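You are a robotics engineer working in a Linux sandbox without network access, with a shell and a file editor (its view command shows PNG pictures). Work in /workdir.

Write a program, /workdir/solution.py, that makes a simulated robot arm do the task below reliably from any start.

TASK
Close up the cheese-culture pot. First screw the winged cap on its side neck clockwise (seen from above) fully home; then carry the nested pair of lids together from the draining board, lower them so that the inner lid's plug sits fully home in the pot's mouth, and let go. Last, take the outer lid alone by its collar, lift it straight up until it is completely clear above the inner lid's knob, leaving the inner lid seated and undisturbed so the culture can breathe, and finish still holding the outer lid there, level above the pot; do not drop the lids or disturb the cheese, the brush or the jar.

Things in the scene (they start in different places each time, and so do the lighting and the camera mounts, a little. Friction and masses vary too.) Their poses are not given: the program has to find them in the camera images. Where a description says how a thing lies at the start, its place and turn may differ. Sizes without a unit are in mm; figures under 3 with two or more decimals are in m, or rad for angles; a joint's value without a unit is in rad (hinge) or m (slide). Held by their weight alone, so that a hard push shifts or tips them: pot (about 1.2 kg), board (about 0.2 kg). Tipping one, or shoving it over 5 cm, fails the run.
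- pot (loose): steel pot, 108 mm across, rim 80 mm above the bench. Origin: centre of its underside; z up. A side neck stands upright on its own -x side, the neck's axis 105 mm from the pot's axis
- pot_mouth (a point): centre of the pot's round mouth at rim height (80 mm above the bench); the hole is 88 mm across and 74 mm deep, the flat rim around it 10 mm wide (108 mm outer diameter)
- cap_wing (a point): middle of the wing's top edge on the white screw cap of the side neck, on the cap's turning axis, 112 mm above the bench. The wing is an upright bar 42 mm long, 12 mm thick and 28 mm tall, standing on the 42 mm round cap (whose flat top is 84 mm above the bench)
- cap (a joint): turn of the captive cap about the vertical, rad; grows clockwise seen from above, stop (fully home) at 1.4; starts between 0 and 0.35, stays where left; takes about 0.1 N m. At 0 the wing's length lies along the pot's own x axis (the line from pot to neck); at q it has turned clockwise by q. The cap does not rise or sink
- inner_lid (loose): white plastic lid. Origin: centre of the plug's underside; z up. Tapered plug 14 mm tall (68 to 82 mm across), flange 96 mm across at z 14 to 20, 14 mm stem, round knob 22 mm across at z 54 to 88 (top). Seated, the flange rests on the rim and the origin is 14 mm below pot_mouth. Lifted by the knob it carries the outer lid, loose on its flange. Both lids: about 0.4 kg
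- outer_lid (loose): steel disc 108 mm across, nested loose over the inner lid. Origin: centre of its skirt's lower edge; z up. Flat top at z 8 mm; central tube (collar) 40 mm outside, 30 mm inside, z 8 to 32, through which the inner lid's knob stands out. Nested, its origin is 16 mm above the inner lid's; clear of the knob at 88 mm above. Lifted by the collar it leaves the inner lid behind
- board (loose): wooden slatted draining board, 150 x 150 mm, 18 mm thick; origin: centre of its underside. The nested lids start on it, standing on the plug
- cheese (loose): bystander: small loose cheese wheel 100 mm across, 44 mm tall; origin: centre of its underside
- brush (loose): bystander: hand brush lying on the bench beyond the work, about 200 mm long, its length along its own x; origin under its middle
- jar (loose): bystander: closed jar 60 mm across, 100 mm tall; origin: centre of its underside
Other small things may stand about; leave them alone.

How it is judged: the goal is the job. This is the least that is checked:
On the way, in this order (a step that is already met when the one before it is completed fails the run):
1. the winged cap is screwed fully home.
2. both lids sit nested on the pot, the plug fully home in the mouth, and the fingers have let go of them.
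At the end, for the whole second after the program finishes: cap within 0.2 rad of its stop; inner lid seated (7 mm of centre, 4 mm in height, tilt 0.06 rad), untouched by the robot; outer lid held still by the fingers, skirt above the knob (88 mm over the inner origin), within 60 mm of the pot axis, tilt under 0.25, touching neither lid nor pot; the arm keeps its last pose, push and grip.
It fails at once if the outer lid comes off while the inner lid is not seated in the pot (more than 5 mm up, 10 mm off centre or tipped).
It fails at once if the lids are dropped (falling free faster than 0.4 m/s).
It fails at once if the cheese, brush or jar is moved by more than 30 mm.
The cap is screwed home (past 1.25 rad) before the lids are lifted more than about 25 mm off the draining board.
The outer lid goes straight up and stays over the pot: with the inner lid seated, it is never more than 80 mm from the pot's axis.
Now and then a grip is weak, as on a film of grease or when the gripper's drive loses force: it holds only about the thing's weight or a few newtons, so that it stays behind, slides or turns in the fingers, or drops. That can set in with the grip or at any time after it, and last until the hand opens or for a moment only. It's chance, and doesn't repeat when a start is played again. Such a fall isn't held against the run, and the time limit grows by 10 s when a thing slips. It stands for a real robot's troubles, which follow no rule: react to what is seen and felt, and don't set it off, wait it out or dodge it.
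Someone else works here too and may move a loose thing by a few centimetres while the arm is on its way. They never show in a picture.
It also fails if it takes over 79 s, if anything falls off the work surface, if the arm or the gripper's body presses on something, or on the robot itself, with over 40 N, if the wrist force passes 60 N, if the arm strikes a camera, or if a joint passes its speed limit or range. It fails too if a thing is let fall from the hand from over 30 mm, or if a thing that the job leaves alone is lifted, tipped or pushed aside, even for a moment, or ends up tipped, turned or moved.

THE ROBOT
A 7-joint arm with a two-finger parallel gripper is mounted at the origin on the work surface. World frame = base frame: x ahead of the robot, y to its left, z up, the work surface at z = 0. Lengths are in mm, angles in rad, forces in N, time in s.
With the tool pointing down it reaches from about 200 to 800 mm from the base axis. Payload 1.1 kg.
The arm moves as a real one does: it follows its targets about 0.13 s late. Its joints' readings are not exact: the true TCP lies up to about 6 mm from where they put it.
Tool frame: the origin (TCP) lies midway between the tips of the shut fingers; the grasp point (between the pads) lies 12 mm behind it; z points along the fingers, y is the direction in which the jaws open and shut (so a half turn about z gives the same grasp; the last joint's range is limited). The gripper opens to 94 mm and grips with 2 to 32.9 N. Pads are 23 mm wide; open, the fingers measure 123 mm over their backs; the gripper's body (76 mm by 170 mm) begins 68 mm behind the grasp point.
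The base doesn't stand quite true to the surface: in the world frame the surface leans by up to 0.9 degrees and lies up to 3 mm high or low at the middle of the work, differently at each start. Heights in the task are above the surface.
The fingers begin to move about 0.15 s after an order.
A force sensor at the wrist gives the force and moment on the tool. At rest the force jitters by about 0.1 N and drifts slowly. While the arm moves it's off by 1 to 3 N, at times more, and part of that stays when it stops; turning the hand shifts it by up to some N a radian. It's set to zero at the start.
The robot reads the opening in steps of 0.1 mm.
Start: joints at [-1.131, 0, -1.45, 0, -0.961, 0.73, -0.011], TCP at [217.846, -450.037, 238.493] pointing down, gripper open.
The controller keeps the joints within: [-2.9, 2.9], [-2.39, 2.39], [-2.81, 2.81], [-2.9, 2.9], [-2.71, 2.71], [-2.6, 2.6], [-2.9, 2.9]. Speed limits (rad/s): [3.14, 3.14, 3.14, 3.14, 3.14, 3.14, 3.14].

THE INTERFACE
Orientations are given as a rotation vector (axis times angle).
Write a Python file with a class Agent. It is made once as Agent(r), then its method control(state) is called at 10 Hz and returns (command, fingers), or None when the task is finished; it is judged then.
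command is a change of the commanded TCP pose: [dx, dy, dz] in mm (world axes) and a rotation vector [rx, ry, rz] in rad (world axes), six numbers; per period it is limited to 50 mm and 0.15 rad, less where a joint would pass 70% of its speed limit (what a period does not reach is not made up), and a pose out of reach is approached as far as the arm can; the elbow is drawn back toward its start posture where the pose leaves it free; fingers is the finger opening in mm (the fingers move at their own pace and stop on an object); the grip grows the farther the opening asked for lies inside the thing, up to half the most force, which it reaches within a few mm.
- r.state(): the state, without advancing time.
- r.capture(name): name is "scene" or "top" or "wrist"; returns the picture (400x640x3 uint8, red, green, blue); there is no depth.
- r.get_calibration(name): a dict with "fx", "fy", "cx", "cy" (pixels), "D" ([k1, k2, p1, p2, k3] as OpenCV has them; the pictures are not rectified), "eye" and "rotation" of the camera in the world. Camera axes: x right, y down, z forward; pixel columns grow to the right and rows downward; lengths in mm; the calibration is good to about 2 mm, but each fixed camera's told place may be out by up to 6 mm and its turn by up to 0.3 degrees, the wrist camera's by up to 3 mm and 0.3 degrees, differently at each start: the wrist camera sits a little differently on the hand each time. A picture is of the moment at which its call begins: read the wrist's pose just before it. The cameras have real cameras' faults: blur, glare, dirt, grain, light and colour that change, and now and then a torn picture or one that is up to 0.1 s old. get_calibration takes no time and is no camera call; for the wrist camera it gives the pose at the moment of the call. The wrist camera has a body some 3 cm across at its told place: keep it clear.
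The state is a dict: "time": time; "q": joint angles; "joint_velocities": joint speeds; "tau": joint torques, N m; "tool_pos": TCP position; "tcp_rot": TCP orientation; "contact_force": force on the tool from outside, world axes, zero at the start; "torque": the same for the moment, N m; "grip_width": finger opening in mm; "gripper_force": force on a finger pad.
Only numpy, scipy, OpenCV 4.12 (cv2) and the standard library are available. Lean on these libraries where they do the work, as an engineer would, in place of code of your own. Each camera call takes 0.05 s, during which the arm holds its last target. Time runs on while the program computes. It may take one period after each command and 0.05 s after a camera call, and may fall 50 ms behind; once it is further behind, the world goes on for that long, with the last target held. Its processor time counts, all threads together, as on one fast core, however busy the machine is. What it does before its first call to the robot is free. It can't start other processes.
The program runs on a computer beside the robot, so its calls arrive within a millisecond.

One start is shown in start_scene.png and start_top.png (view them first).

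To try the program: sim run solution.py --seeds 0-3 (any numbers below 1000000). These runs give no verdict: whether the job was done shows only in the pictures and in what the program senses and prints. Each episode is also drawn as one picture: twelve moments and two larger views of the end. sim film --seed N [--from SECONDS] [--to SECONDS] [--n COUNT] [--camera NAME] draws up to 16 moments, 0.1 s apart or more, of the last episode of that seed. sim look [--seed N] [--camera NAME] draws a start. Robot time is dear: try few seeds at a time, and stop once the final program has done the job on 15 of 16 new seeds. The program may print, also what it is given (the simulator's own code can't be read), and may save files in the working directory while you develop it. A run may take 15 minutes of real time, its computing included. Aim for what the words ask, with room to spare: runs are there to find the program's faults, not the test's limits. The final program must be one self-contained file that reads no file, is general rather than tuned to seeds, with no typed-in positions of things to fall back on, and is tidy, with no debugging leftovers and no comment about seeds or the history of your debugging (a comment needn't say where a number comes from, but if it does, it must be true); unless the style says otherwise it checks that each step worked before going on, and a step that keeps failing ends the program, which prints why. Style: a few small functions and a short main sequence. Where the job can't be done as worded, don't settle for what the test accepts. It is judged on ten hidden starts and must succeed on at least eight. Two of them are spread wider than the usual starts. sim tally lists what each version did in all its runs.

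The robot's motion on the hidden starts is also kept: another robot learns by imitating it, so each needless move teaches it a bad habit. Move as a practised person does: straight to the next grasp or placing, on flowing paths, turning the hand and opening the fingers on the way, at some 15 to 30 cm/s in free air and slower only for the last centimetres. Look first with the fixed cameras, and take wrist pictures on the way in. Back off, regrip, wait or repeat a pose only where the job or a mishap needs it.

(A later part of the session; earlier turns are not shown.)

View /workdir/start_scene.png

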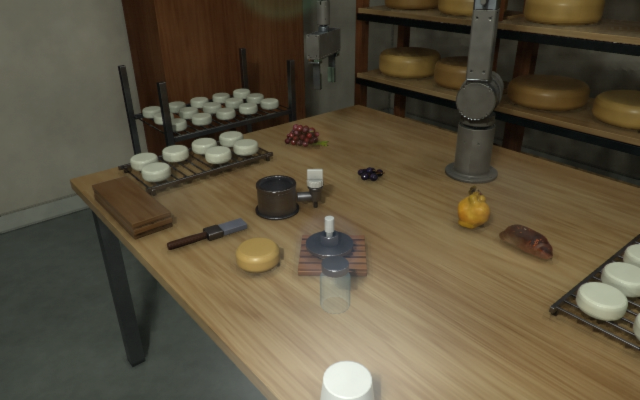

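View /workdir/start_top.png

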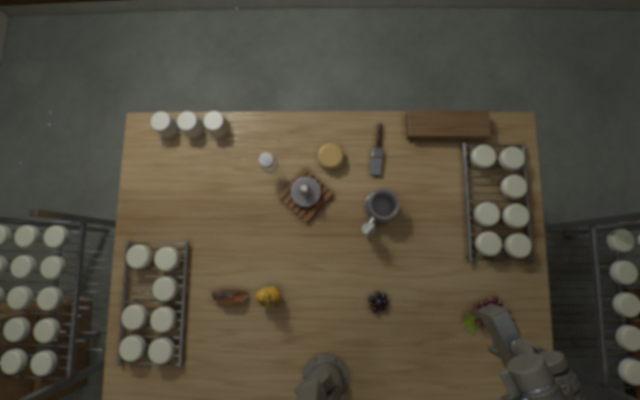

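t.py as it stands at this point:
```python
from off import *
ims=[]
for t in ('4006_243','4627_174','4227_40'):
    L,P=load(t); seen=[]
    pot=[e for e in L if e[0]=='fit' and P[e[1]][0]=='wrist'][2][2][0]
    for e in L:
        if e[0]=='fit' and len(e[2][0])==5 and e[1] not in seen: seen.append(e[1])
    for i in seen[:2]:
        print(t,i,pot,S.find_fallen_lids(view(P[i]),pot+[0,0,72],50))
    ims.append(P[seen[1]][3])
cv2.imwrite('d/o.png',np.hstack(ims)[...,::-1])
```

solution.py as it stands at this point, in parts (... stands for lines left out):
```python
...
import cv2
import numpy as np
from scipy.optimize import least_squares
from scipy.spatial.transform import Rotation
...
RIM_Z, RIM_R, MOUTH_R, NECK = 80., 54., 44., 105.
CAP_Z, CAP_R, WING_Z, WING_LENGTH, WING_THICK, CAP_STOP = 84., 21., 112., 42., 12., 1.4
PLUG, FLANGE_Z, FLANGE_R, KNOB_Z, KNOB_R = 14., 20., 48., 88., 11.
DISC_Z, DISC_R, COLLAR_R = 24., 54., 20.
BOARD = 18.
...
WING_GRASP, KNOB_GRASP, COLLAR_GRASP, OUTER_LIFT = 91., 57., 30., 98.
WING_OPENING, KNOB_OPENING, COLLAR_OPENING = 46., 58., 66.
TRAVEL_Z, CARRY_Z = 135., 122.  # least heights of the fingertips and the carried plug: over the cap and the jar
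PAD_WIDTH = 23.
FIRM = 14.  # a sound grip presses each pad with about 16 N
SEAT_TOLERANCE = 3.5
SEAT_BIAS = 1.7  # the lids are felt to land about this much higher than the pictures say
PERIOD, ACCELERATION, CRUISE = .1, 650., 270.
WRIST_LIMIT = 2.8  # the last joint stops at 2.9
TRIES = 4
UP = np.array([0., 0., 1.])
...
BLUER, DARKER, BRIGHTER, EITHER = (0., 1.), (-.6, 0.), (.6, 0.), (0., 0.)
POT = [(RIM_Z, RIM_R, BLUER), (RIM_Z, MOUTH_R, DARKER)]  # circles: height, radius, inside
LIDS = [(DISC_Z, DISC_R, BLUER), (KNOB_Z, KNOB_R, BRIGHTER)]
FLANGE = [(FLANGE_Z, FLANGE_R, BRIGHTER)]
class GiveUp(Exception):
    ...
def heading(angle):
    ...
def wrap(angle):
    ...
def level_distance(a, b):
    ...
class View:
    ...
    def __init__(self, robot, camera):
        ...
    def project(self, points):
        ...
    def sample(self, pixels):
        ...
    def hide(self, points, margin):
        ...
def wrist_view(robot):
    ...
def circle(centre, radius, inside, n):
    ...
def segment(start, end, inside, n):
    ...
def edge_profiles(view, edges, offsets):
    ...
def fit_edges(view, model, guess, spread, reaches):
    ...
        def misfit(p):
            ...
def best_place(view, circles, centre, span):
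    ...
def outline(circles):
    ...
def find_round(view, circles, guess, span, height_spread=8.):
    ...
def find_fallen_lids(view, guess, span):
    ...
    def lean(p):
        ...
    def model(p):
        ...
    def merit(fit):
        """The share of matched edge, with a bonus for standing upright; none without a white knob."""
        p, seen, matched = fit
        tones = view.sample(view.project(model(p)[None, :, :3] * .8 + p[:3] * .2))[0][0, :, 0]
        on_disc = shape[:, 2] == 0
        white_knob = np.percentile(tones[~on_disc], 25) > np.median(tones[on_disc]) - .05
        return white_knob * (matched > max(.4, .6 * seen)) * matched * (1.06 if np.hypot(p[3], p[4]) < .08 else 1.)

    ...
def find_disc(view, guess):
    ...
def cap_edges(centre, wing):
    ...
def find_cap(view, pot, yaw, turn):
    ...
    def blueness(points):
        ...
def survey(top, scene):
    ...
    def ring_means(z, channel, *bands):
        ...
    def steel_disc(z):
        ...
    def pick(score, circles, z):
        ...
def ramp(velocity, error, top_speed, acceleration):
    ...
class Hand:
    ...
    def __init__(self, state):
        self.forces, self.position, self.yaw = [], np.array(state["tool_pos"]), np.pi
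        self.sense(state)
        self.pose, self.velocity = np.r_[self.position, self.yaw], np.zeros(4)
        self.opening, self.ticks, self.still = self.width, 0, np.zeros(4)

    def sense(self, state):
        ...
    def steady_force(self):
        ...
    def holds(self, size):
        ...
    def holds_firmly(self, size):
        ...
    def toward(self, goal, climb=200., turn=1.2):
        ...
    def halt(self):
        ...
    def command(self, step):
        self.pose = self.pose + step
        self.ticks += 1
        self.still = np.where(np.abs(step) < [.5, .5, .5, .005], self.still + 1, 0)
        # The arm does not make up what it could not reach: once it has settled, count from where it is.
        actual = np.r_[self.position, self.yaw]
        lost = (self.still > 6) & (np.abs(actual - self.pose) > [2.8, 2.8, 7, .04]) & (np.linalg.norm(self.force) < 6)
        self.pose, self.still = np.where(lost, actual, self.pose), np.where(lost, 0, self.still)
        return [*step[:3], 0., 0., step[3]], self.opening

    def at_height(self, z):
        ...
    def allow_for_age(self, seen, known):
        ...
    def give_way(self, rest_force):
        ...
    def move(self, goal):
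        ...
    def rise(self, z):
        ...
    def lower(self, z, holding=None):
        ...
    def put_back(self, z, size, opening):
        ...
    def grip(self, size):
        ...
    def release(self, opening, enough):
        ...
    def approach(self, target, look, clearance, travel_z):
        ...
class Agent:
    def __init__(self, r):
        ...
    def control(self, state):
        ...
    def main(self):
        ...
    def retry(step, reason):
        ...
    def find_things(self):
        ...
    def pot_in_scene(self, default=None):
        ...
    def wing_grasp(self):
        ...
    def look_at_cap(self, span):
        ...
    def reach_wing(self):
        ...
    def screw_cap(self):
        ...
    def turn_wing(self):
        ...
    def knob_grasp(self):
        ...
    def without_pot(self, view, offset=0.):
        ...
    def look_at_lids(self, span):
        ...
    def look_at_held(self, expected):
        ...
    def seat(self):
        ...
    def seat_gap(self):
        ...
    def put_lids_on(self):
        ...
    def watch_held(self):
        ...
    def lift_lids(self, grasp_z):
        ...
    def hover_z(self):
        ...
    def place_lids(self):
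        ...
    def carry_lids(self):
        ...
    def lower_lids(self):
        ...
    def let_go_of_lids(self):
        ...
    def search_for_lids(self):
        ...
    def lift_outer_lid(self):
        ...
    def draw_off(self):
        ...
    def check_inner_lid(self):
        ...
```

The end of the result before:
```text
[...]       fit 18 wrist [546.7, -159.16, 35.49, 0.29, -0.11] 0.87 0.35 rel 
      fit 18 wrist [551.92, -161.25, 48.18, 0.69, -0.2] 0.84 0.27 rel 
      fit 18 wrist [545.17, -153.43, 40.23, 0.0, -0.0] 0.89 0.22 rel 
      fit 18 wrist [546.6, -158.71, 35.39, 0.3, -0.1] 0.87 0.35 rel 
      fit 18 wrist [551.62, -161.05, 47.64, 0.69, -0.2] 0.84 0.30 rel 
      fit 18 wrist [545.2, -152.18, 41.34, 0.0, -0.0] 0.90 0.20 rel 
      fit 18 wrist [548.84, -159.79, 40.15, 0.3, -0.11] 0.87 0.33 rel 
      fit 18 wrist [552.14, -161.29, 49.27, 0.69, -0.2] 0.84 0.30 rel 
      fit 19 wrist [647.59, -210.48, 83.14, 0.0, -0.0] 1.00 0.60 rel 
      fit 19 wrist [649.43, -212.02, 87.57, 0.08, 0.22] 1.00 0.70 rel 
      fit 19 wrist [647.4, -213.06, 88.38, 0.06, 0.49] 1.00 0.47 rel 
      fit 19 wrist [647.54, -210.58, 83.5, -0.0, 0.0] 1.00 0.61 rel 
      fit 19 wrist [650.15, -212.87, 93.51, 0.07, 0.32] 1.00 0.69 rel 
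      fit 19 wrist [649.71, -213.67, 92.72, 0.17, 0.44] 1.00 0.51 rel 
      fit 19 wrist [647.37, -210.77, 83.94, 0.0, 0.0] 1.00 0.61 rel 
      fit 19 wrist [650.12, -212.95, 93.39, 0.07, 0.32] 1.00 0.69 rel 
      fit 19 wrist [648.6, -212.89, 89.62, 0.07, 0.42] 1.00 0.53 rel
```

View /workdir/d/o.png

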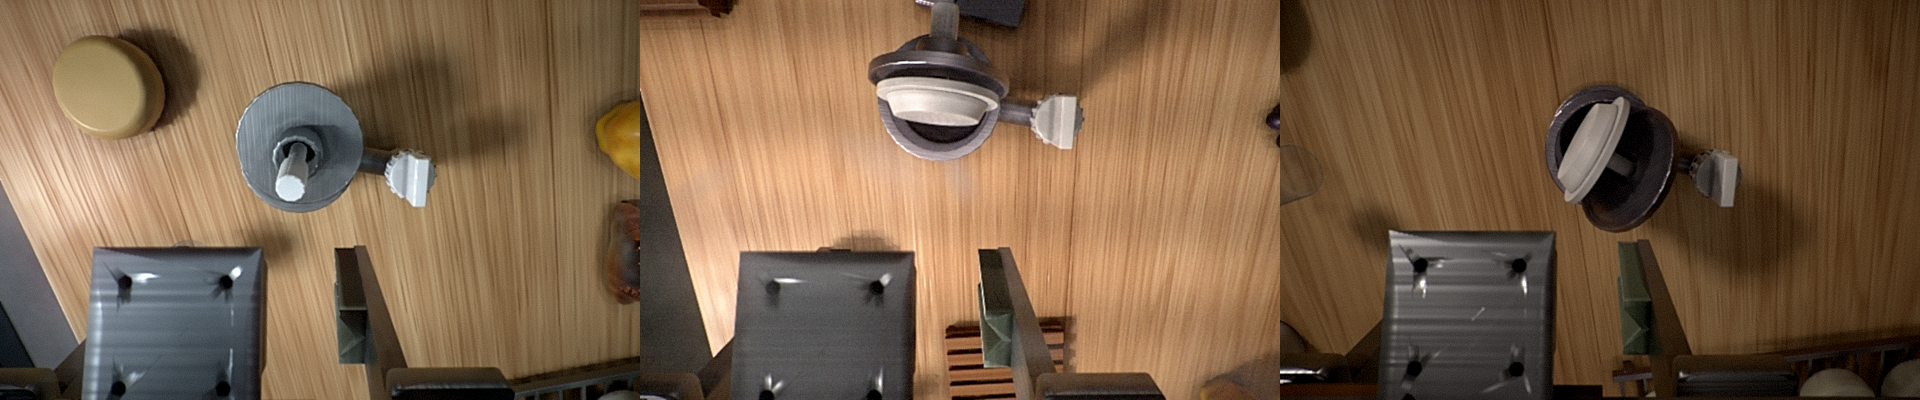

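```bash
cd /workdir; python3 - <<'E'
exec(open('ed.py').read())
between("        self.still = np.where(np.abs(step)","        return [*step",'''        self.still = self.still + 1 if (np.abs(step) < [.5, .5, .5, .005]).all() else 0
        if self.still > 8 and np.linalg.norm(self.force) < 6:
            # The arm does not make up what it could not reach: once it has settled, count from where it is.
            self.pose, self.still = np.r_[self.position, self.yaw], 0
''')
rep("self.width, 0, np.zeros(4)","self.width, 0, 0")
rep('''        tones = view.sample(view.project(model(p)[None, :, :3] * .8 + p[:3] * .2))[0][0, :, 0]
''','''        tones = view.sample(view.project(lean(p).apply(shape[:, :3] * [.65, .65, 1])[None] + p[:3]))[0][0, :, 0]
''')
rep("np.percentile(tones[~on_disc], 25) > np.median(tones[on_disc]) - .05","np.percentile(tones[~on_disc], 25) > np.percentile(tones[on_disc], 60) - .03")
save()
E
python3 t.py; cat solution.py
```

```text
4006_243 16 [629.14 137.65   5.49] (array([630.29, 139.37,  80.91]), np.float64(2.755384834654355))
4006_243 17 [629.14 137.65   5.49] (array([630.5 , 139.47,  79.93]), np.float64(2.7653795551920055))
4627_174 16 [ 648.13 -210.47    4.68] (array([ 664.07, -211.06,   66.85]), np.float64(1.5776454858915234))
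4627_174 17 [ 648.13 -210.47    4.68] (array([ 664.08, -211.76,   67.86]), np.float64(1.5485237718163514))
4227_40 25 [444.8  215.57   1.22] (array([459.6 , 209.12,  92.2 ]), np.float64(1.5848282305127888))
4227_40 26 [444.8  215.57   1.22] None
"""Close up the cheese-culture pot: screw the cap home, seat the nested lids, lift the outer lid clear.

The fixed cameras give the rough layout, the wrist camera refines it on the way in, and the wrist
force and the finger opening tell whether each step worked. Lengths are in mm, angles in rad.
"""
import cv2
import numpy as np
from scipy.optimize import least_squares
from scipy.spatial.transform import Rotation

# Sizes of the things. Heights are over a thing's own origin; both lids count from the plug's underside.
RIM_Z, RIM_R, MOUTH_R, NECK = 80., 54., 44., 105.
CAP_Z, CAP_R, WING_Z, WING_LENGTH, WING_THICK, CAP_STOP = 84., 21., 112., 42., 12., 1.4
PLUG, FLANGE_Z, FLANGE_R, KNOB_Z, KNOB_R = 14., 20., 48., 88., 11.
DISC_Z, DISC_R, COLLAR_R = 24., 54., 20.
BOARD = 18.

# Fingertip heights for the three grasps, and how far the outer lid is lifted (72 just clears the knob).
WING_GRASP, KNOB_GRASP, COLLAR_GRASP, OUTER_LIFT = 91., 57., 30., 98.
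WING_OPENING, KNOB_OPENING, COLLAR_OPENING = 46., 58., 66.
TRAVEL_Z, CARRY_Z = 135., 122.  # least heights of the fingertips and the carried plug: over the cap and the jar
PAD_WIDTH = 23.
FIRM = 14.  # a sound grip presses each pad with about 16 N
SEAT_TOLERANCE = 3.5
SEAT_BIAS = 1.7  # the lids are felt to land about this much higher than the pictures say
PERIOD, ACCELERATION, CRUISE = .1, 650., 270.
WRIST_LIMIT = 2.8  # the last joint stops at 2.9
TRIES = 4
UP = np.array([0., 0., 1.])

# What lies inside an edge, as weights on (brightness, blueness): steel and plastic are bluer than wood.
BLUER, DARKER, BRIGHTER, EITHER = (0., 1.), (-.6, 0.), (.6, 0.), (0., 0.)
POT = [(RIM_Z, RIM_R, BLUER), (RIM_Z, MOUTH_R, DARKER)]  # circles: height, radius, inside
LIDS = [(DISC_Z, DISC_R, BLUER), (KNOB_Z, KNOB_R, BRIGHTER)]
FLANGE = [(FLANGE_Z, FLANGE_R, BRIGHTER)]


class GiveUp(Exception):
    """A step cannot be done."""


def heading(angle):
    return np.stack([np.cos(angle), np.sin(angle), np.zeros_like(angle)], -1)


def wrap(angle):
    return (angle + np.pi) % (2 * np.pi) - np.pi


def level_distance(a, b):
    return np.hypot(a[0] - b[0], a[1] - b[1])


# ---------------------------------------------------------------- seeing

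class View:
    """One picture as log brightness and blueness, with its camera and a mask of what is in view."""

    def __init__(self, robot, camera):
        self.cal = robot.get_calibration(camera)
        smooth = cv2.GaussianBlur(robot.capture(camera).astype(np.float32), (0, 0), .9)
        self.tones = cv2.transform(cv2.log(smooth + 8), np.float32([[1 / 3, 1 / 3, 1 / 3], [-1, 0, 1]]))
        self.eye = np.array(self.cal["eye"], float)
        self.rot = Rotation.from_rotvec(self.cal["rotation"]).as_matrix()
        self.clear = np.zeros(smooth.shape[:2], np.uint8)
        self.clear[3:-3, 3:-3] = 1

    def project(self, points):
        c, p = self.cal, (points - self.eye) @ self.rot
        xy = p[..., :2] / np.maximum(p[..., 2:], 1.)
        r2 = np.minimum((xy * xy).sum(-1, keepdims=True), 2.)
        return xy * (1 + r2 * (c["D"][0] + r2 * c["D"][1])) * [c["fx"], c["fy"]] + [c["cx"], c["cy"]]

    def sample(self, pixels):
        """Tones at a 2-D array of pixels, and whether each is in view."""
        pixels = pixels.astype(np.float32)
        return (cv2.remap(self.tones, pixels, None, cv2.INTER_LINEAR, borderMode=cv2.BORDER_REPLICATE),
                cv2.remap(self.clear, pixels, None, cv2.INTER_NEAREST) > 0)

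    def hide(self, points, margin):
        hull = cv2.convexHull(self.project(points).astype(np.int32))
        cv2.fillConvexPoly(self.clear, hull, 0)
        cv2.polylines(self.clear, [hull], True, 0, 2 * margin)


def wrist_view(robot):
    """A wrist picture with the hand's own parts masked out; view.tcp is the TCP at that moment."""
    state = robot.state()
    view = View(robot, "wrist")
    view.tcp, tool = np.array(state["tool_pos"]), Rotation.from_rotvec(state["tcp_rot"])
    view.clear[226:, :284] = view.clear[350:] = 0
    half = state["grip_width"] / 2
    finger = [[x, -half - y, z] for x in (-12, 12) for y in (0, 15) for z in (0, -70)]
    view.hide(view.tcp + tool.apply(finger), 7)
    return view


def circle(centre, radius, inside, n):
    """Edge samples, one row each: point, counter-clockwise tangent, what lies inside."""
    a = np.arange(n) * 2 * np.pi / n
    return np.c_[centre + radius * heading(a), heading(a + np.pi / 2), np.tile(inside, (n, 1))]


def segment(start, end, inside, n):
    along = end - start
    return np.c_[start + np.linspace(.1, .9, n)[:, None] * along,
                 np.tile(np.r_[along / np.linalg.norm(along), inside], (n, 1))]


def edge_profiles(view, edges, offsets):
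    """Each sample's pixel and outward normal, the edge's strength at offsets along it, and if it is in view."""
    pixels = view.project(edges[:, :3])
    tangent = view.project(edges[:, :3] + edges[:, 3:6]) - pixels
    normal = tangent[:, ::-1] * [-1, 1] / (np.linalg.norm(tangent, axis=1, keepdims=True) + 1e-9)
    line = pixels[:, None] + offsets[:, None] * normal[:, None]
    (inner, seen_in), (outer, seen_out) = view.sample(line - normal[:, None]), view.sample(line + normal[:, None])
    step, inside = inner - outer, edges[:, None, 6:]
    either = (np.hypot(step[..., 0], step[..., 1]) + step[..., 1]) / 2
    return pixels, normal, np.where(inside.any(-1), (step * inside).sum(-1), either), (seen_in & seen_out).all(1)


def fit_edges(view, model, guess, spread, reaches):
    """Fit the edges model(parameters) to the picture; spread says how far each parameter may stray.
    Returns the parameters and the shares of the samples that are in view and that lie on an edge."""
    guess = x = np.array(guess, float)
    for reach in reaches:
        offsets = np.arange(-reach, reach + .1, .5)
        pixels, normal, strength, seen = edge_profiles(view, model(x), offsets)
        best = (strength * (1 - .4 * (offsets / reach) ** 2)).argmax(1)
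        found = seen & (strength.max(1) > .04) & (best > 0) & (best < len(offsets) - 1)
        if found.sum() < 8:
            return x, seen.mean(), 0.
        target, normal = (pixels + offsets[best, None] * normal)[found], normal[found]

        def misfit(p):
            return np.r_[((view.project(model(p)[found, :3]) - target) * normal).sum(1), (p - guess) / spread]

        base = misfit(x)
        slope = np.stack([(misfit(x + d) - base) / d.sum() for d in np.diag(np.multiply(spread, .01))], 1)
        step = least_squares(lambda d: base + slope @ d, 0 * x, lambda d: slope.copy(), loss="cauchy",
                             f_scale=reach / 4, x_scale="jac", max_nfev=10).x
        x = x + step
    return x, seen.mean(), (np.abs(base + slope @ step)[:len(target)] < 1.2).sum() / len(seen)


def best_place(view, circles, centre, span):
    """The level shift of centre, by up to span, at which the circles match the picture's gradients best."""
    step = 2.
    n, pad = int(span / step), int(RIM_R / step) + 3
    axis = np.arange(-n - pad, n + pad + 1) * step
    grid = np.stack(np.meshgrid(axis, axis, [0.]), -1)[:, :, 0] + centre
    kx, ky = np.meshgrid(*[np.arange(-pad, pad + 1) * step] * 2)
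    kr = np.hypot(kx, ky) + 1e-6
    planes = {z: view.sample(view.project(grid + z * UP)) for z in {c[0] for c in circles}}
    votes = 0
    for z, radius, inside in circles:
        tones, seen = planes[z]
        tone = cv2.GaussianBlur(tones @ np.float32(inside), (0, 0), .8)
        gx, gy = cv2.Sobel(tone, -1, 1, 0), cv2.Sobel(tone, -1, 0, 1)
        gain = cv2.erode(seen.astype(np.float32), np.ones((3, 3))) / np.sqrt(gx * gx + gy * gy + .3 ** 2)
        ring = -np.exp(-.5 * ((kr - radius) / step) ** 2) / kr
        votes = votes + cv2.filter2D(gx * gain, -1, ring * kx) + cv2.filter2D(gy * gain, -1, ring * ky)
    return grid[pad:-pad, pad:-pad].reshape(-1, 3)[votes[pad:-pad, pad:-pad].argmax()]


def outline(circles):
    return np.vstack([circle(z * UP, r, inside, int(r) + 12) for z, r, inside in circles])


def find_round(view, circles, guess, span, height_spread=8.):
    """Origin of the pot or the lids within span of guess, or None if it is not plain to see."""
    shape = outline(circles)
    origin, seen, matched = fit_edges(view, lambda p: shape + np.r_[p, np.zeros(5)],
                                      best_place(view, circles, guess, span), [20, 20, height_spread], (7, 4, 2.5))
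    return origin if matched > max(.25, .6 * seen) else None


def find_fallen_lids(view, guess, span):
    """For lids that may lean: the origin of upright lids with the knob in the same place, and the bearing of
    the axis they lean about (None if they stand upright). None if they are not plain to see."""
    shape = outline(LIDS) - np.r_[DISC_Z * UP, np.zeros(5)]

    def lean(p):
        return Rotation.from_rotvec([p[3], p[4], 0])

    def model(p):
        return np.c_[lean(p).apply(shape[:, :3]) + p[:3], lean(p).apply(shape[:, 3:6]), shape[:, 6:]]

    def merit(fit):
        """The share of matched edge, with a bonus for standing upright; none without a white knob."""
        p, seen, matched = fit
        tones = view.sample(view.project(lean(p).apply(shape[:, :3] * [.65, .65, 1])[None] + p[:3]))[0][0, :, 0]
        on_disc = shape[:, 2] == 0
        white_knob = np.percentile(tones[~on_disc], 25) > np.percentile(tones[on_disc], 60) - .03
        return white_knob * (matched > max(.4, .6 * seen)) * matched * (1.06 if np.hypot(p[3], p[4]) < .08 else 1.)

    fits = []
    for centre in guess + np.outer((-14, 0, 14), UP):
        disc = best_place(view, LIDS[:1], centre, span)
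        tilt = np.cross(UP, best_place(view, LIDS[1:], disc, 34.) - disc)[:2] / (KNOB_Z - DISC_Z)
        for scale in (0, 1, 2):  # the end of the knob that was found may be its lower one
            start = np.r_[disc + DISC_Z * UP, scale * tilt]
            fits.append(fit_edges(view, model, start, [20, 20, 20, .3, .3], (9, 5, 2.5)))
    best = max(fits, key=merit)
    if not merit(best):
        return None
    p, middle = best[0], KNOB_Z - 15
    origin = p[:3] + lean(p).apply((middle - DISC_Z) * UP) - middle * UP
    return origin, np.arctan2(p[4], p[3]) if np.hypot(p[3], p[4]) > .08 else None


def find_disc(view, guess):
    """Origin of the lids that are under the fingers, at guess or lower down, from the outer lid's edge."""
    shape = circle(DISC_Z * UP, DISC_R, EITHER, 90)
    drops = np.arange(-7, 31, 1.5)
    edges = shape + np.c_[guess - drops[:, None] * UP, np.zeros((len(drops), 5))][:, None]
    _, _, strength, seen = edge_profiles(view, edges.reshape(-1, 8), np.arange(-3, 3.1, 1.5))
    score = (np.tanh(strength.max(1) / .25) * seen).reshape(len(drops), -1).sum(1)
    fits = [fit_edges(view, lambda p: shape + np.r_[p, np.zeros(5)], start, [4, 4, 6], reaches)
            for start, reaches in ((guess, (4, 3, 2.5)), (guess - drops[score.argmax()] * UP, (6, 4, 2.5)))]
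    origin, seen, matched = fits[int(fits[1][2] > 1.15 * fits[0][2])]
    return origin if matched > .55 * seen else None


def cap_edges(centre, wing):
    a, b = WING_LENGTH / 2 * heading(wing), WING_THICK / 2 * heading(wing + np.pi / 2)
    corners = centre + WING_Z * UP + [a + b, b - a, -a - b, a - b, a + b]
    return np.vstack([segment(corners[i], corners[i + 1], EITHER, (10, 4)[i % 2]) for i in range(4)]
                     + [circle(centre + (CAP_Z - 3) * UP, CAP_R + 1, BLUER, 28)])


def find_cap(view, pot, yaw, turn):
    """The pot's yaw and the cap's turn, near the guesses given, or None if the cap is not plain to see.
    Each trial pose scores for edges along its outline and loses for bench colour inside it."""
    yaws, turns = [a.ravel() for a in np.meshgrid(yaw + np.arange(-.3, .3, .013), turn + np.arange(-.32, .33, .08))]
    spin = Rotation.from_euler("z", (turns - yaws)[:, None]).as_matrix()
    centres = (pot - NECK * heading(yaws))[:, None]

    shape = cap_edges(np.zeros(3), 0.)
    edges = np.tile(shape, (len(yaws), 1, 1))
    edges[..., :3], edges[..., 3:6] = shape[:, :3] @ spin + centres, shape[:, 3:6] @ spin
    _, _, strength, seen = edge_profiles(view, edges.reshape(-1, 8), np.array([-.7, .7]))
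    strength, seen = np.tanh(strength.max(1) / .2).reshape(len(yaws), -1), seen.reshape(len(yaws), -1)

    def blueness(points):
        tones, in_view = view.sample(view.project(points))
        return tones[..., 1], in_view

    bench, steel = [np.median(blueness(circle(pot + RIM_Z * UP, r, EITHER, 90)[None, :, :3])[0]) for r in (90, 49)]
    face = np.vstack([circle(CAP_Z * UP, CAP_R - 2, EITHER, 20)[:, :3],
                      [[x, y, WING_Z] for x in np.linspace(-19, 19, 6) for y in (-4, 4)]])
    blue, in_view = blueness(face @ spin + centres)
    woody = (np.clip(1.5 - 3 * (blue - bench) / max(steel - bench, .1), 0, 1) * in_view).sum(1) / (in_view.sum(1) + 1)
    best = ((strength * seen).sum(1) / (seen.sum(1) + 10) - 1.5 * woody).argmax()

    (yaw, wing), seen, matched = fit_edges(view, lambda p: cap_edges(pot - NECK * heading(p[0]), p[1]),
                                           [yaws[best], yaws[best] - turns[best]], [.03, .2], (3, 2))
    return (yaw, yaw - wing) if seen > .6 and matched > .4 * seen and woody[best] < .25 else None


def survey(top, scene):
    """Rough origins of the pot and the lids, and the pot's yaw, or None if they are not plain to see.
    Both are steel discs from above, one hollow and one with a white knob; the scene camera confirms them."""
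    step = 4.
    grid = np.stack(np.meshgrid(np.arange(100, 860, step), np.arange(-600, 600, step), [0.]), -1)[:, :, 0]
    radius = np.hypot(*np.mgrid[-20:21, -20:21]) * step

    def ring_means(z, channel, *bands):
        tone = top.sample(top.project(grid + z * UP))[0][..., channel]
        masks = [np.float32((radius >= low) & (radius <= high)) for low, high in bands]
        return [cv2.filter2D(tone, -1, mask / mask.sum()) for mask in masks]

    def steel_disc(z):
        middle, edge, around = ring_means(z, 1, (0, 30), (36, 50), (62, 78))
        return np.maximum(np.minimum(middle, edge) - around, 0)

    def pick(score, circles, z):
        best = (.1, None)
        while score.max() > best[0]:
            place = grid.reshape(-1, 3)[score.argmax()] + z * UP
            weight = .5 if find_round(scene, circles, place, 36., .5) is None else 1.
            best = max(best, (weight * score.max(), place), key=lambda entry: entry[0])
            score = score * (np.linalg.norm(grid - place, axis=-1) > 70)
< truncated lines 290-554 >
...      self.scene_offset += pot - self.pot
                return None

    def screw_cap(self):
        hand = self.hand
        yield from hand.grip(WING_THICK)
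        missed = not hand.holds(WING_THICK) and hand.width < WING_THICK
        at_home = not missed and (yield from self.turn_wing())
        yield from hand.release(WING_OPENING, WING_THICK + 4)
        if at_home:
            return None
        if missed:
            self.cap_sightings = []
            yield from self.retry(self.reach_wing, "the fingers cannot be put round the wing")
            return "the fingers shut on nothing"
        if hand.last_joint > WRIST_LIMIT - .1:
            self.jaw_yaw += np.pi
            yield from hand.rise(self.pot[2] + WING_Z + 20)
            yield from hand.move(np.r_[hand.pose[:3], self.wing_grasp()[3]])
            yield from hand.lower(self.wing_grasp()[2])
            return "the wrist ran out of travel"
        yield from hand.move(np.r_[hand.pose[:3], self.wing_grasp()[3]])
        return "the wing turned in the fingers"

    def turn_wing(self):
        """Turn until the wing stands at the stop's angle to the pot; True if it does. The pot swings round under
        little more than the cap's own torque, so the stop is not leant on, and the pot's yaw is checked after."""
        hand, axis = self.hand, self.wing_grasp()[:3]
        rest_force, rest_twist = hand.force, hand.twist
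        for _ in range(3):
            home = self.jaw_yaw + self.pot_yaw - CAP_STOP
            end = max(home, hand.yaw - (WRIST_LIMIT - hand.last_joint))
            for _ in range(60):
                if hand.yaw < end or not hand.holds(WING_THICK) or hand.twist - rest_twist > .35:
                    break
                yield hand.toward(np.r_[hand.give_way(rest_force)[:3], end - .015],
                                  turn=np.clip(6 * (hand.pose[3] - end), .4, 1.3))
            pot = self.pot_in_scene(self.pot)
            if level_distance(pot, self.pot) > 2:
                self.pot_yaw += wrap(np.arctan2(pot[1] - axis[1], pot[0] - axis[0]) - self.pot_yaw)
                self.pot = pot
            askew = np.arcsin(np.clip((hand.width - WING_THICK) / PAD_WIDTH, 0, 1))
            self.cap_turn = self.jaw_yaw + self.pot_yaw - hand.yaw - askew
            if hand.holds(WING_THICK) and self.cap_turn > CAP_STOP - .04:
                return True
            if askew > .02 or end > home:
                break
        return False

    # Both lids

    def knob_grasp(self):
        """The knob is round, so the hand keeps its yaw, unless the last joint would come near its limit
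        or the lids lean: then the jaws close in the direction that straightens them."""
        bearing = max(np.arctan2(place[1], place[0]) for place in (self.lids, self.pot))
        least = bearing + np.pi - (WRIST_LIMIT - .3)
        yaw = max(self.hand.pose[3], least) if self.lean_axis is None else least + (self.lean_axis - least) % np.pi
        return np.r_[self.lids + KNOB_GRASP * UP, yaw]

    def without_pot(self, view, offset=0.):
        """The view with the pot masked out, so that its rim is not taken for the outer lid."""
        rings = [circle(self.pot + offset + z * UP, RIM_R + 4, EITHER, 16)[:, :3] for z in (0, RIM_Z + 8)]
        view.hide(np.vstack(rings), 2)
        return view

    def look_at_lids(self, span):
        if self.lean_axis is not None:
            return True  # the search from above placed the knob; the upright outline would misplace it
        view, on_pot = wrist_view(self.robot), level_distance(self.lids, self.pot) < RIM_R
        lids = find_round(view if on_pot else self.without_pot(view), LIDS, self.lids, span)
        if lids is not None:
            self.lids = np.r_[self.hand.allow_for_age(lids, self.lids)[:2], (2 * lids[2] + self.lids[2]) / 3]
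        return lids is not None

    def look_at_held(self, expected):
        """Origin of the lids in the hand, less the TCP, or None."""
        view = wrist_view(self.robot)
        origin = find_disc(view, view.tcp + expected)
        return None if origin is None else origin - view.tcp

    def seat(self):
        """The hand's pose with the carried lids seated. The held lids show the wrist camera's own offset,
        which turns with the hand and is taken out of the pot's place."""
        offset = Rotation.from_euler("z", self.sighting_yaw - self.hand.yaw).apply(self.held)
        return np.r_[self.pot[:2] - offset[:2], self.pot[2] + RIM_Z - PLUG + SEAT_BIAS - self.held[2],
                     self.hand.pose[3]]

    def seat_gap(self):
        return self.hand.position[2] - self.seat()[2]

    def put_lids_on(self):
        hand, self.held = self.hand, None
        hand.opening = KNOB_OPENING
        if not (yield from hand.approach(self.knob_grasp, self.look_at_lids, KNOB_Z - KNOB_GRASP, TRAVEL_Z)):
            yield from self.search_for_lids()
            return "the knob was not seen, or was bumped into"
        grasp_z = hand.pose[2]
        for _ in range(TRIES):
            if (yield from hand.grip(2 * KNOB_R)):
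                self.held = (self.lids[2] - hand.position[2] - 2) * UP
                self.watch_held()
                if self.lean_axis is None and np.abs(self.seat()[:3] - hand.position).max() < SEAT_TOLERANCE:
                    return (yield from self.let_go_of_lids())
                if (yield from self.lift_lids(grasp_z)):
                    return (yield from self.place_lids())
            if not hand.holds(2 * KNOB_R):
                break
            print("put_lids_on: the grip on the knob is weak")
            yield from hand.put_back(grasp_z, 2 * KNOB_R, KNOB_OPENING)
            if hand.position[2] > grasp_z + 20 or not (yield from hand.lower(grasp_z)):
                break
        yield from self.search_for_lids()
        return "the lids stayed behind"

    def watch_held(self):
        """Update where the lids hang; returns how far they have slid down since the last look."""
        held, before = self.look_at_held(self.held), self.held[2]
        self.held = self.held if held is None else held
        return before - self.held[2]

    def lift_lids(self, grasp_z):
        """Lift the lids straight up until they can be carried off. False if the grip does not bear them."""
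        hand, looked = self.hand, False
        top = self.hover_z()
        while hand.pose[2] < min(top - 2, max(grasp_z + 55, top - .4 * level_distance(self.seat(), hand.pose))):
            lift = hand.position[2] - grasp_z
            if not hand.holds_firmly(2 * KNOB_R):
                return False
            if lift > 9 and not looked:
                looked = True
                if self.watch_held() > 6:
                    return False
            yield hand.toward(hand.at_height(top), climb=np.clip(45 + 6 * lift, 45, 200))
        return True

    def hover_z(self):
        """Fingertip height for carrying, which falls to just above the rim as the pot comes near."""
        seat = self.seat()
        glide = seat[2] + PLUG + 10 + .7 * level_distance(seat, self.hand.position)
        return min(glide, CARRY_Z + self.pot[2] - self.held[2])

    def place_lids(self):
        hand = self.hand
        for attempt in range(TRIES):
            if (yield from self.carry_lids()) and (yield from self.lower_lids()):
                return (yield from self.let_go_of_lids())
            if hand.holds(2 * KNOB_R):
                print("put_lids_on: the plug did not go home")
                if attempt > 0 and -8 < self.seat_gap() < PLUG - 3:  # in the mouth, but askew in the fingers
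                    return (yield from self.let_go_of_lids())
                yield from hand.rise(self.seat()[2] + PLUG + 36)
            if not hand.holds(2 * KNOB_R):
                self.lids = np.r_[hand.position[:2], self.pot[2] + BOARD / 2]
                yield from self.search_for_lids()
                return "the lids slipped out of the fingers"
            self.pot = self.pot_in_scene(self.pot)
        raise GiveUp("the plug does not go into the pot's mouth")

    def carry_lids(self):
        """Bring the lids to just above the pot, watching them and the pot on the way. False if they drop."""
        hand, pot_checked = self.hand, False
        for tick in range(150):
            away = level_distance(self.seat(), hand.position)
            if not hand.holds(2 * KNOB_R):
                return False
            if away > 110 and tick % 6 == 3:
                self.watch_held()
            if away < 70 and not pot_checked or away < 4:
                pot, pot_checked = self.pot_in_scene(self.pot), True
                if level_distance(pot, self.pot) > (8 if away < 20 else 4):
                    self.pot = pot
                elif away < 4:
                    return True
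            seat, z = self.seat(), self.hover_z()
            yield hand.toward(np.r_[seat[:2], z, seat[3]], climb=200. if z > hand.pose[2] else 120.)
        raise GiveUp("the pot cannot be reached")

    def lower_lids(self):
        """Lower the plug until the pot bears the lids, letting its taper steer the hand. True if fully home."""
        hand = self.hand
        rest_force, steered = hand.steady_force(), 0
        for _ in range(80):
            push, gap, seat_z = hand.force - rest_force, self.seat_gap(), self.seat()[2]
            borne, sideways = push[2] > 3., np.linalg.norm(push[:2])
            if gap < -8 or not hand.holds(2 * KNOB_R):
                return False
            if gap > PLUG and push[2] < 1.5:
                rest_force = hand.steady_force()
                self.laden_force = rest_force[2]
            if borne and gap < SEAT_TOLERANCE:
                return True
            if borne and (sideways < 1.5 or steered > 8):
                yield hand.halt()
                held = self.look_at_held(self.held)
                slid_home = held is not None and abs(gap - (self.held[2] - held[2])) < SEAT_TOLERANCE
                self.held = held if slid_home else self.held
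                return slid_home
            if push[2] > 1.5 and sideways > 1.5 and gap >= SEAT_TOLERANCE:
                steered += 1
                yield hand.toward(np.r_[hand.pose[:2] + 1.2 * push[:2] / sideways, hand.position[2] - 2, hand.pose[3]])
            else:
                yield hand.toward(hand.at_height(seat_z - 14), climb=np.clip(4 * (hand.pose[2] - seat_z), 13, 60))
        return False

    def let_go_of_lids(self):
        """Open the fingers, and see that the lids stay where they were set down, fully home."""
        hand, felt_home = self.hand, self.seat_gap() < SEAT_TOLERANCE
        self.lids, expected = hand.position + self.held[2] * UP, hand.position + self.held
        yield from hand.release(COLLAR_OPENING, 2 * KNOB_R + 3)
        self.held = None
        for _ in range(3 if felt_home else 0):
            lids = find_disc(wrist_view(self.robot), expected)
            if lids is not None and level_distance(lids, expected) < 4.5 and abs(lids[2] - expected[2]) < 7:
                return None
        yield from self.search_for_lids()
        return "the lids do not sit level in the pot"

    def search_for_lids(self):
        """After a mishap, look down on the lids from above: first on the bench, then on the pot.
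        If they are not there, the scene camera says where to look next."""
        hand, self.held = self.hand, None
        hand.opening, on_pot = KNOB_OPENING, self.pot + (RIM_Z - PLUG + 6) * UP
        yield from hand.rise(max(TRAVEL_Z, self.lids[2] + KNOB_Z + 20))
        for _ in range(TRIES):
            guess, near_pot = np.r_[self.lids[:2], self.pot[2] + BOARD / 2], level_distance(self.lids, self.pot) < 90
            overhead = (on_pot if near_pot else guess)[2] + KNOB_Z + 90
            yield from hand.move(np.r_[(guess + 45 * heading(hand.pose[3]))[:2], overhead, hand.pose[3]])
            found = find_fallen_lids(self.without_pot(wrist_view(self.robot)), guess, 130. if near_pot else 90.)
            if found is None and near_pot:
                found = find_fallen_lids(wrist_view(self.robot), on_pot, 50.)
            if found is None:
                view = self.without_pot(View(self.robot, "scene"), self.scene_offset)
                lids = find_round(view, LIDS, guess + self.scene_offset, 200., 5.)
                self.lids = on_pot if lids is None else lids - self.scene_offset
                continue
            self.lids, self.lean_axis = found
            if self.lean_axis is None or level_distance(self.lids, guess) < 40:
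                return
        raise GiveUp("the lids are not to be seen standing anywhere near")

    # The outer lid

    def lift_outer_lid(self):
        hand = self.hand
        hand.opening, grasp_z = COLLAR_OPENING, self.lids[2] + COLLAR_GRASP
        if not (yield from hand.lower(grasp_z)):
            touched = hand.position[2]
            yield from hand.rise(touched + 9)
            if touched > grasp_z + 12:
                return "the fingers met something above the collar"
            self.lids[2] = touched - DISC_Z
        trouble = (yield from self.draw_off()) if (yield from hand.grip(2 * COLLAR_R)) else "no firm grip"
        if trouble is not None:
            yield from hand.put_back(self.lids[2] + COLLAR_GRASP, 2 * COLLAR_R, COLLAR_OPENING)
        return trouble

    def draw_off(self):
        """Lift the gripped collar straight up. The start is slow: the joints break loose one after another and
        swing the hand aside, and the collar has only 4 mm of room as it meets the knob."""
        hand = self.hand
        start_z, heavy = hand.position[2], 0
        both_lids = min(self.laden_force + .6, hand.steady_force()[2] - 2.9)  # force that only both together give
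        hang = (self.lids[2] - start_z) * UP
        top, looks = hand.at_height(hand.pose[2] + OUTER_LIFT), [10., OUTER_LIFT - 2]
        for _ in range(80):
            lift = hand.position[2] - start_z
            heavy = heavy + 1 if hand.force[2] < both_lids else 0
            if not hand.holds_firmly(2 * COLLAR_R):
                return "the grip on the collar gave way"
            if heavy >= 2:
                return "the inner lid came along"
            if not looks:
                return None
            if lift > looks[0]:
                held, _ = self.look_at_held(hang), looks.pop(0)
                if held is not None and hang[2] - held[2] > 8:
                    return "the collar slid in the fingers"
            yield hand.toward(top, climb=np.clip(15 + 7 * (lift - 6), 15, 120))
        return "the hand does not reach its height"

    def check_inner_lid(self):
        """The scene camera must show the inner lid's white flange on the pot's rim."""
        for _ in range(TRIES):
            view = View(self.robot, "scene")
            if find_round(view, FLANGE, self.lids + self.scene_offset, 12., .01) is not None:
                return
        raise GiveUp("the inner lid is not seen in the pot")
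```

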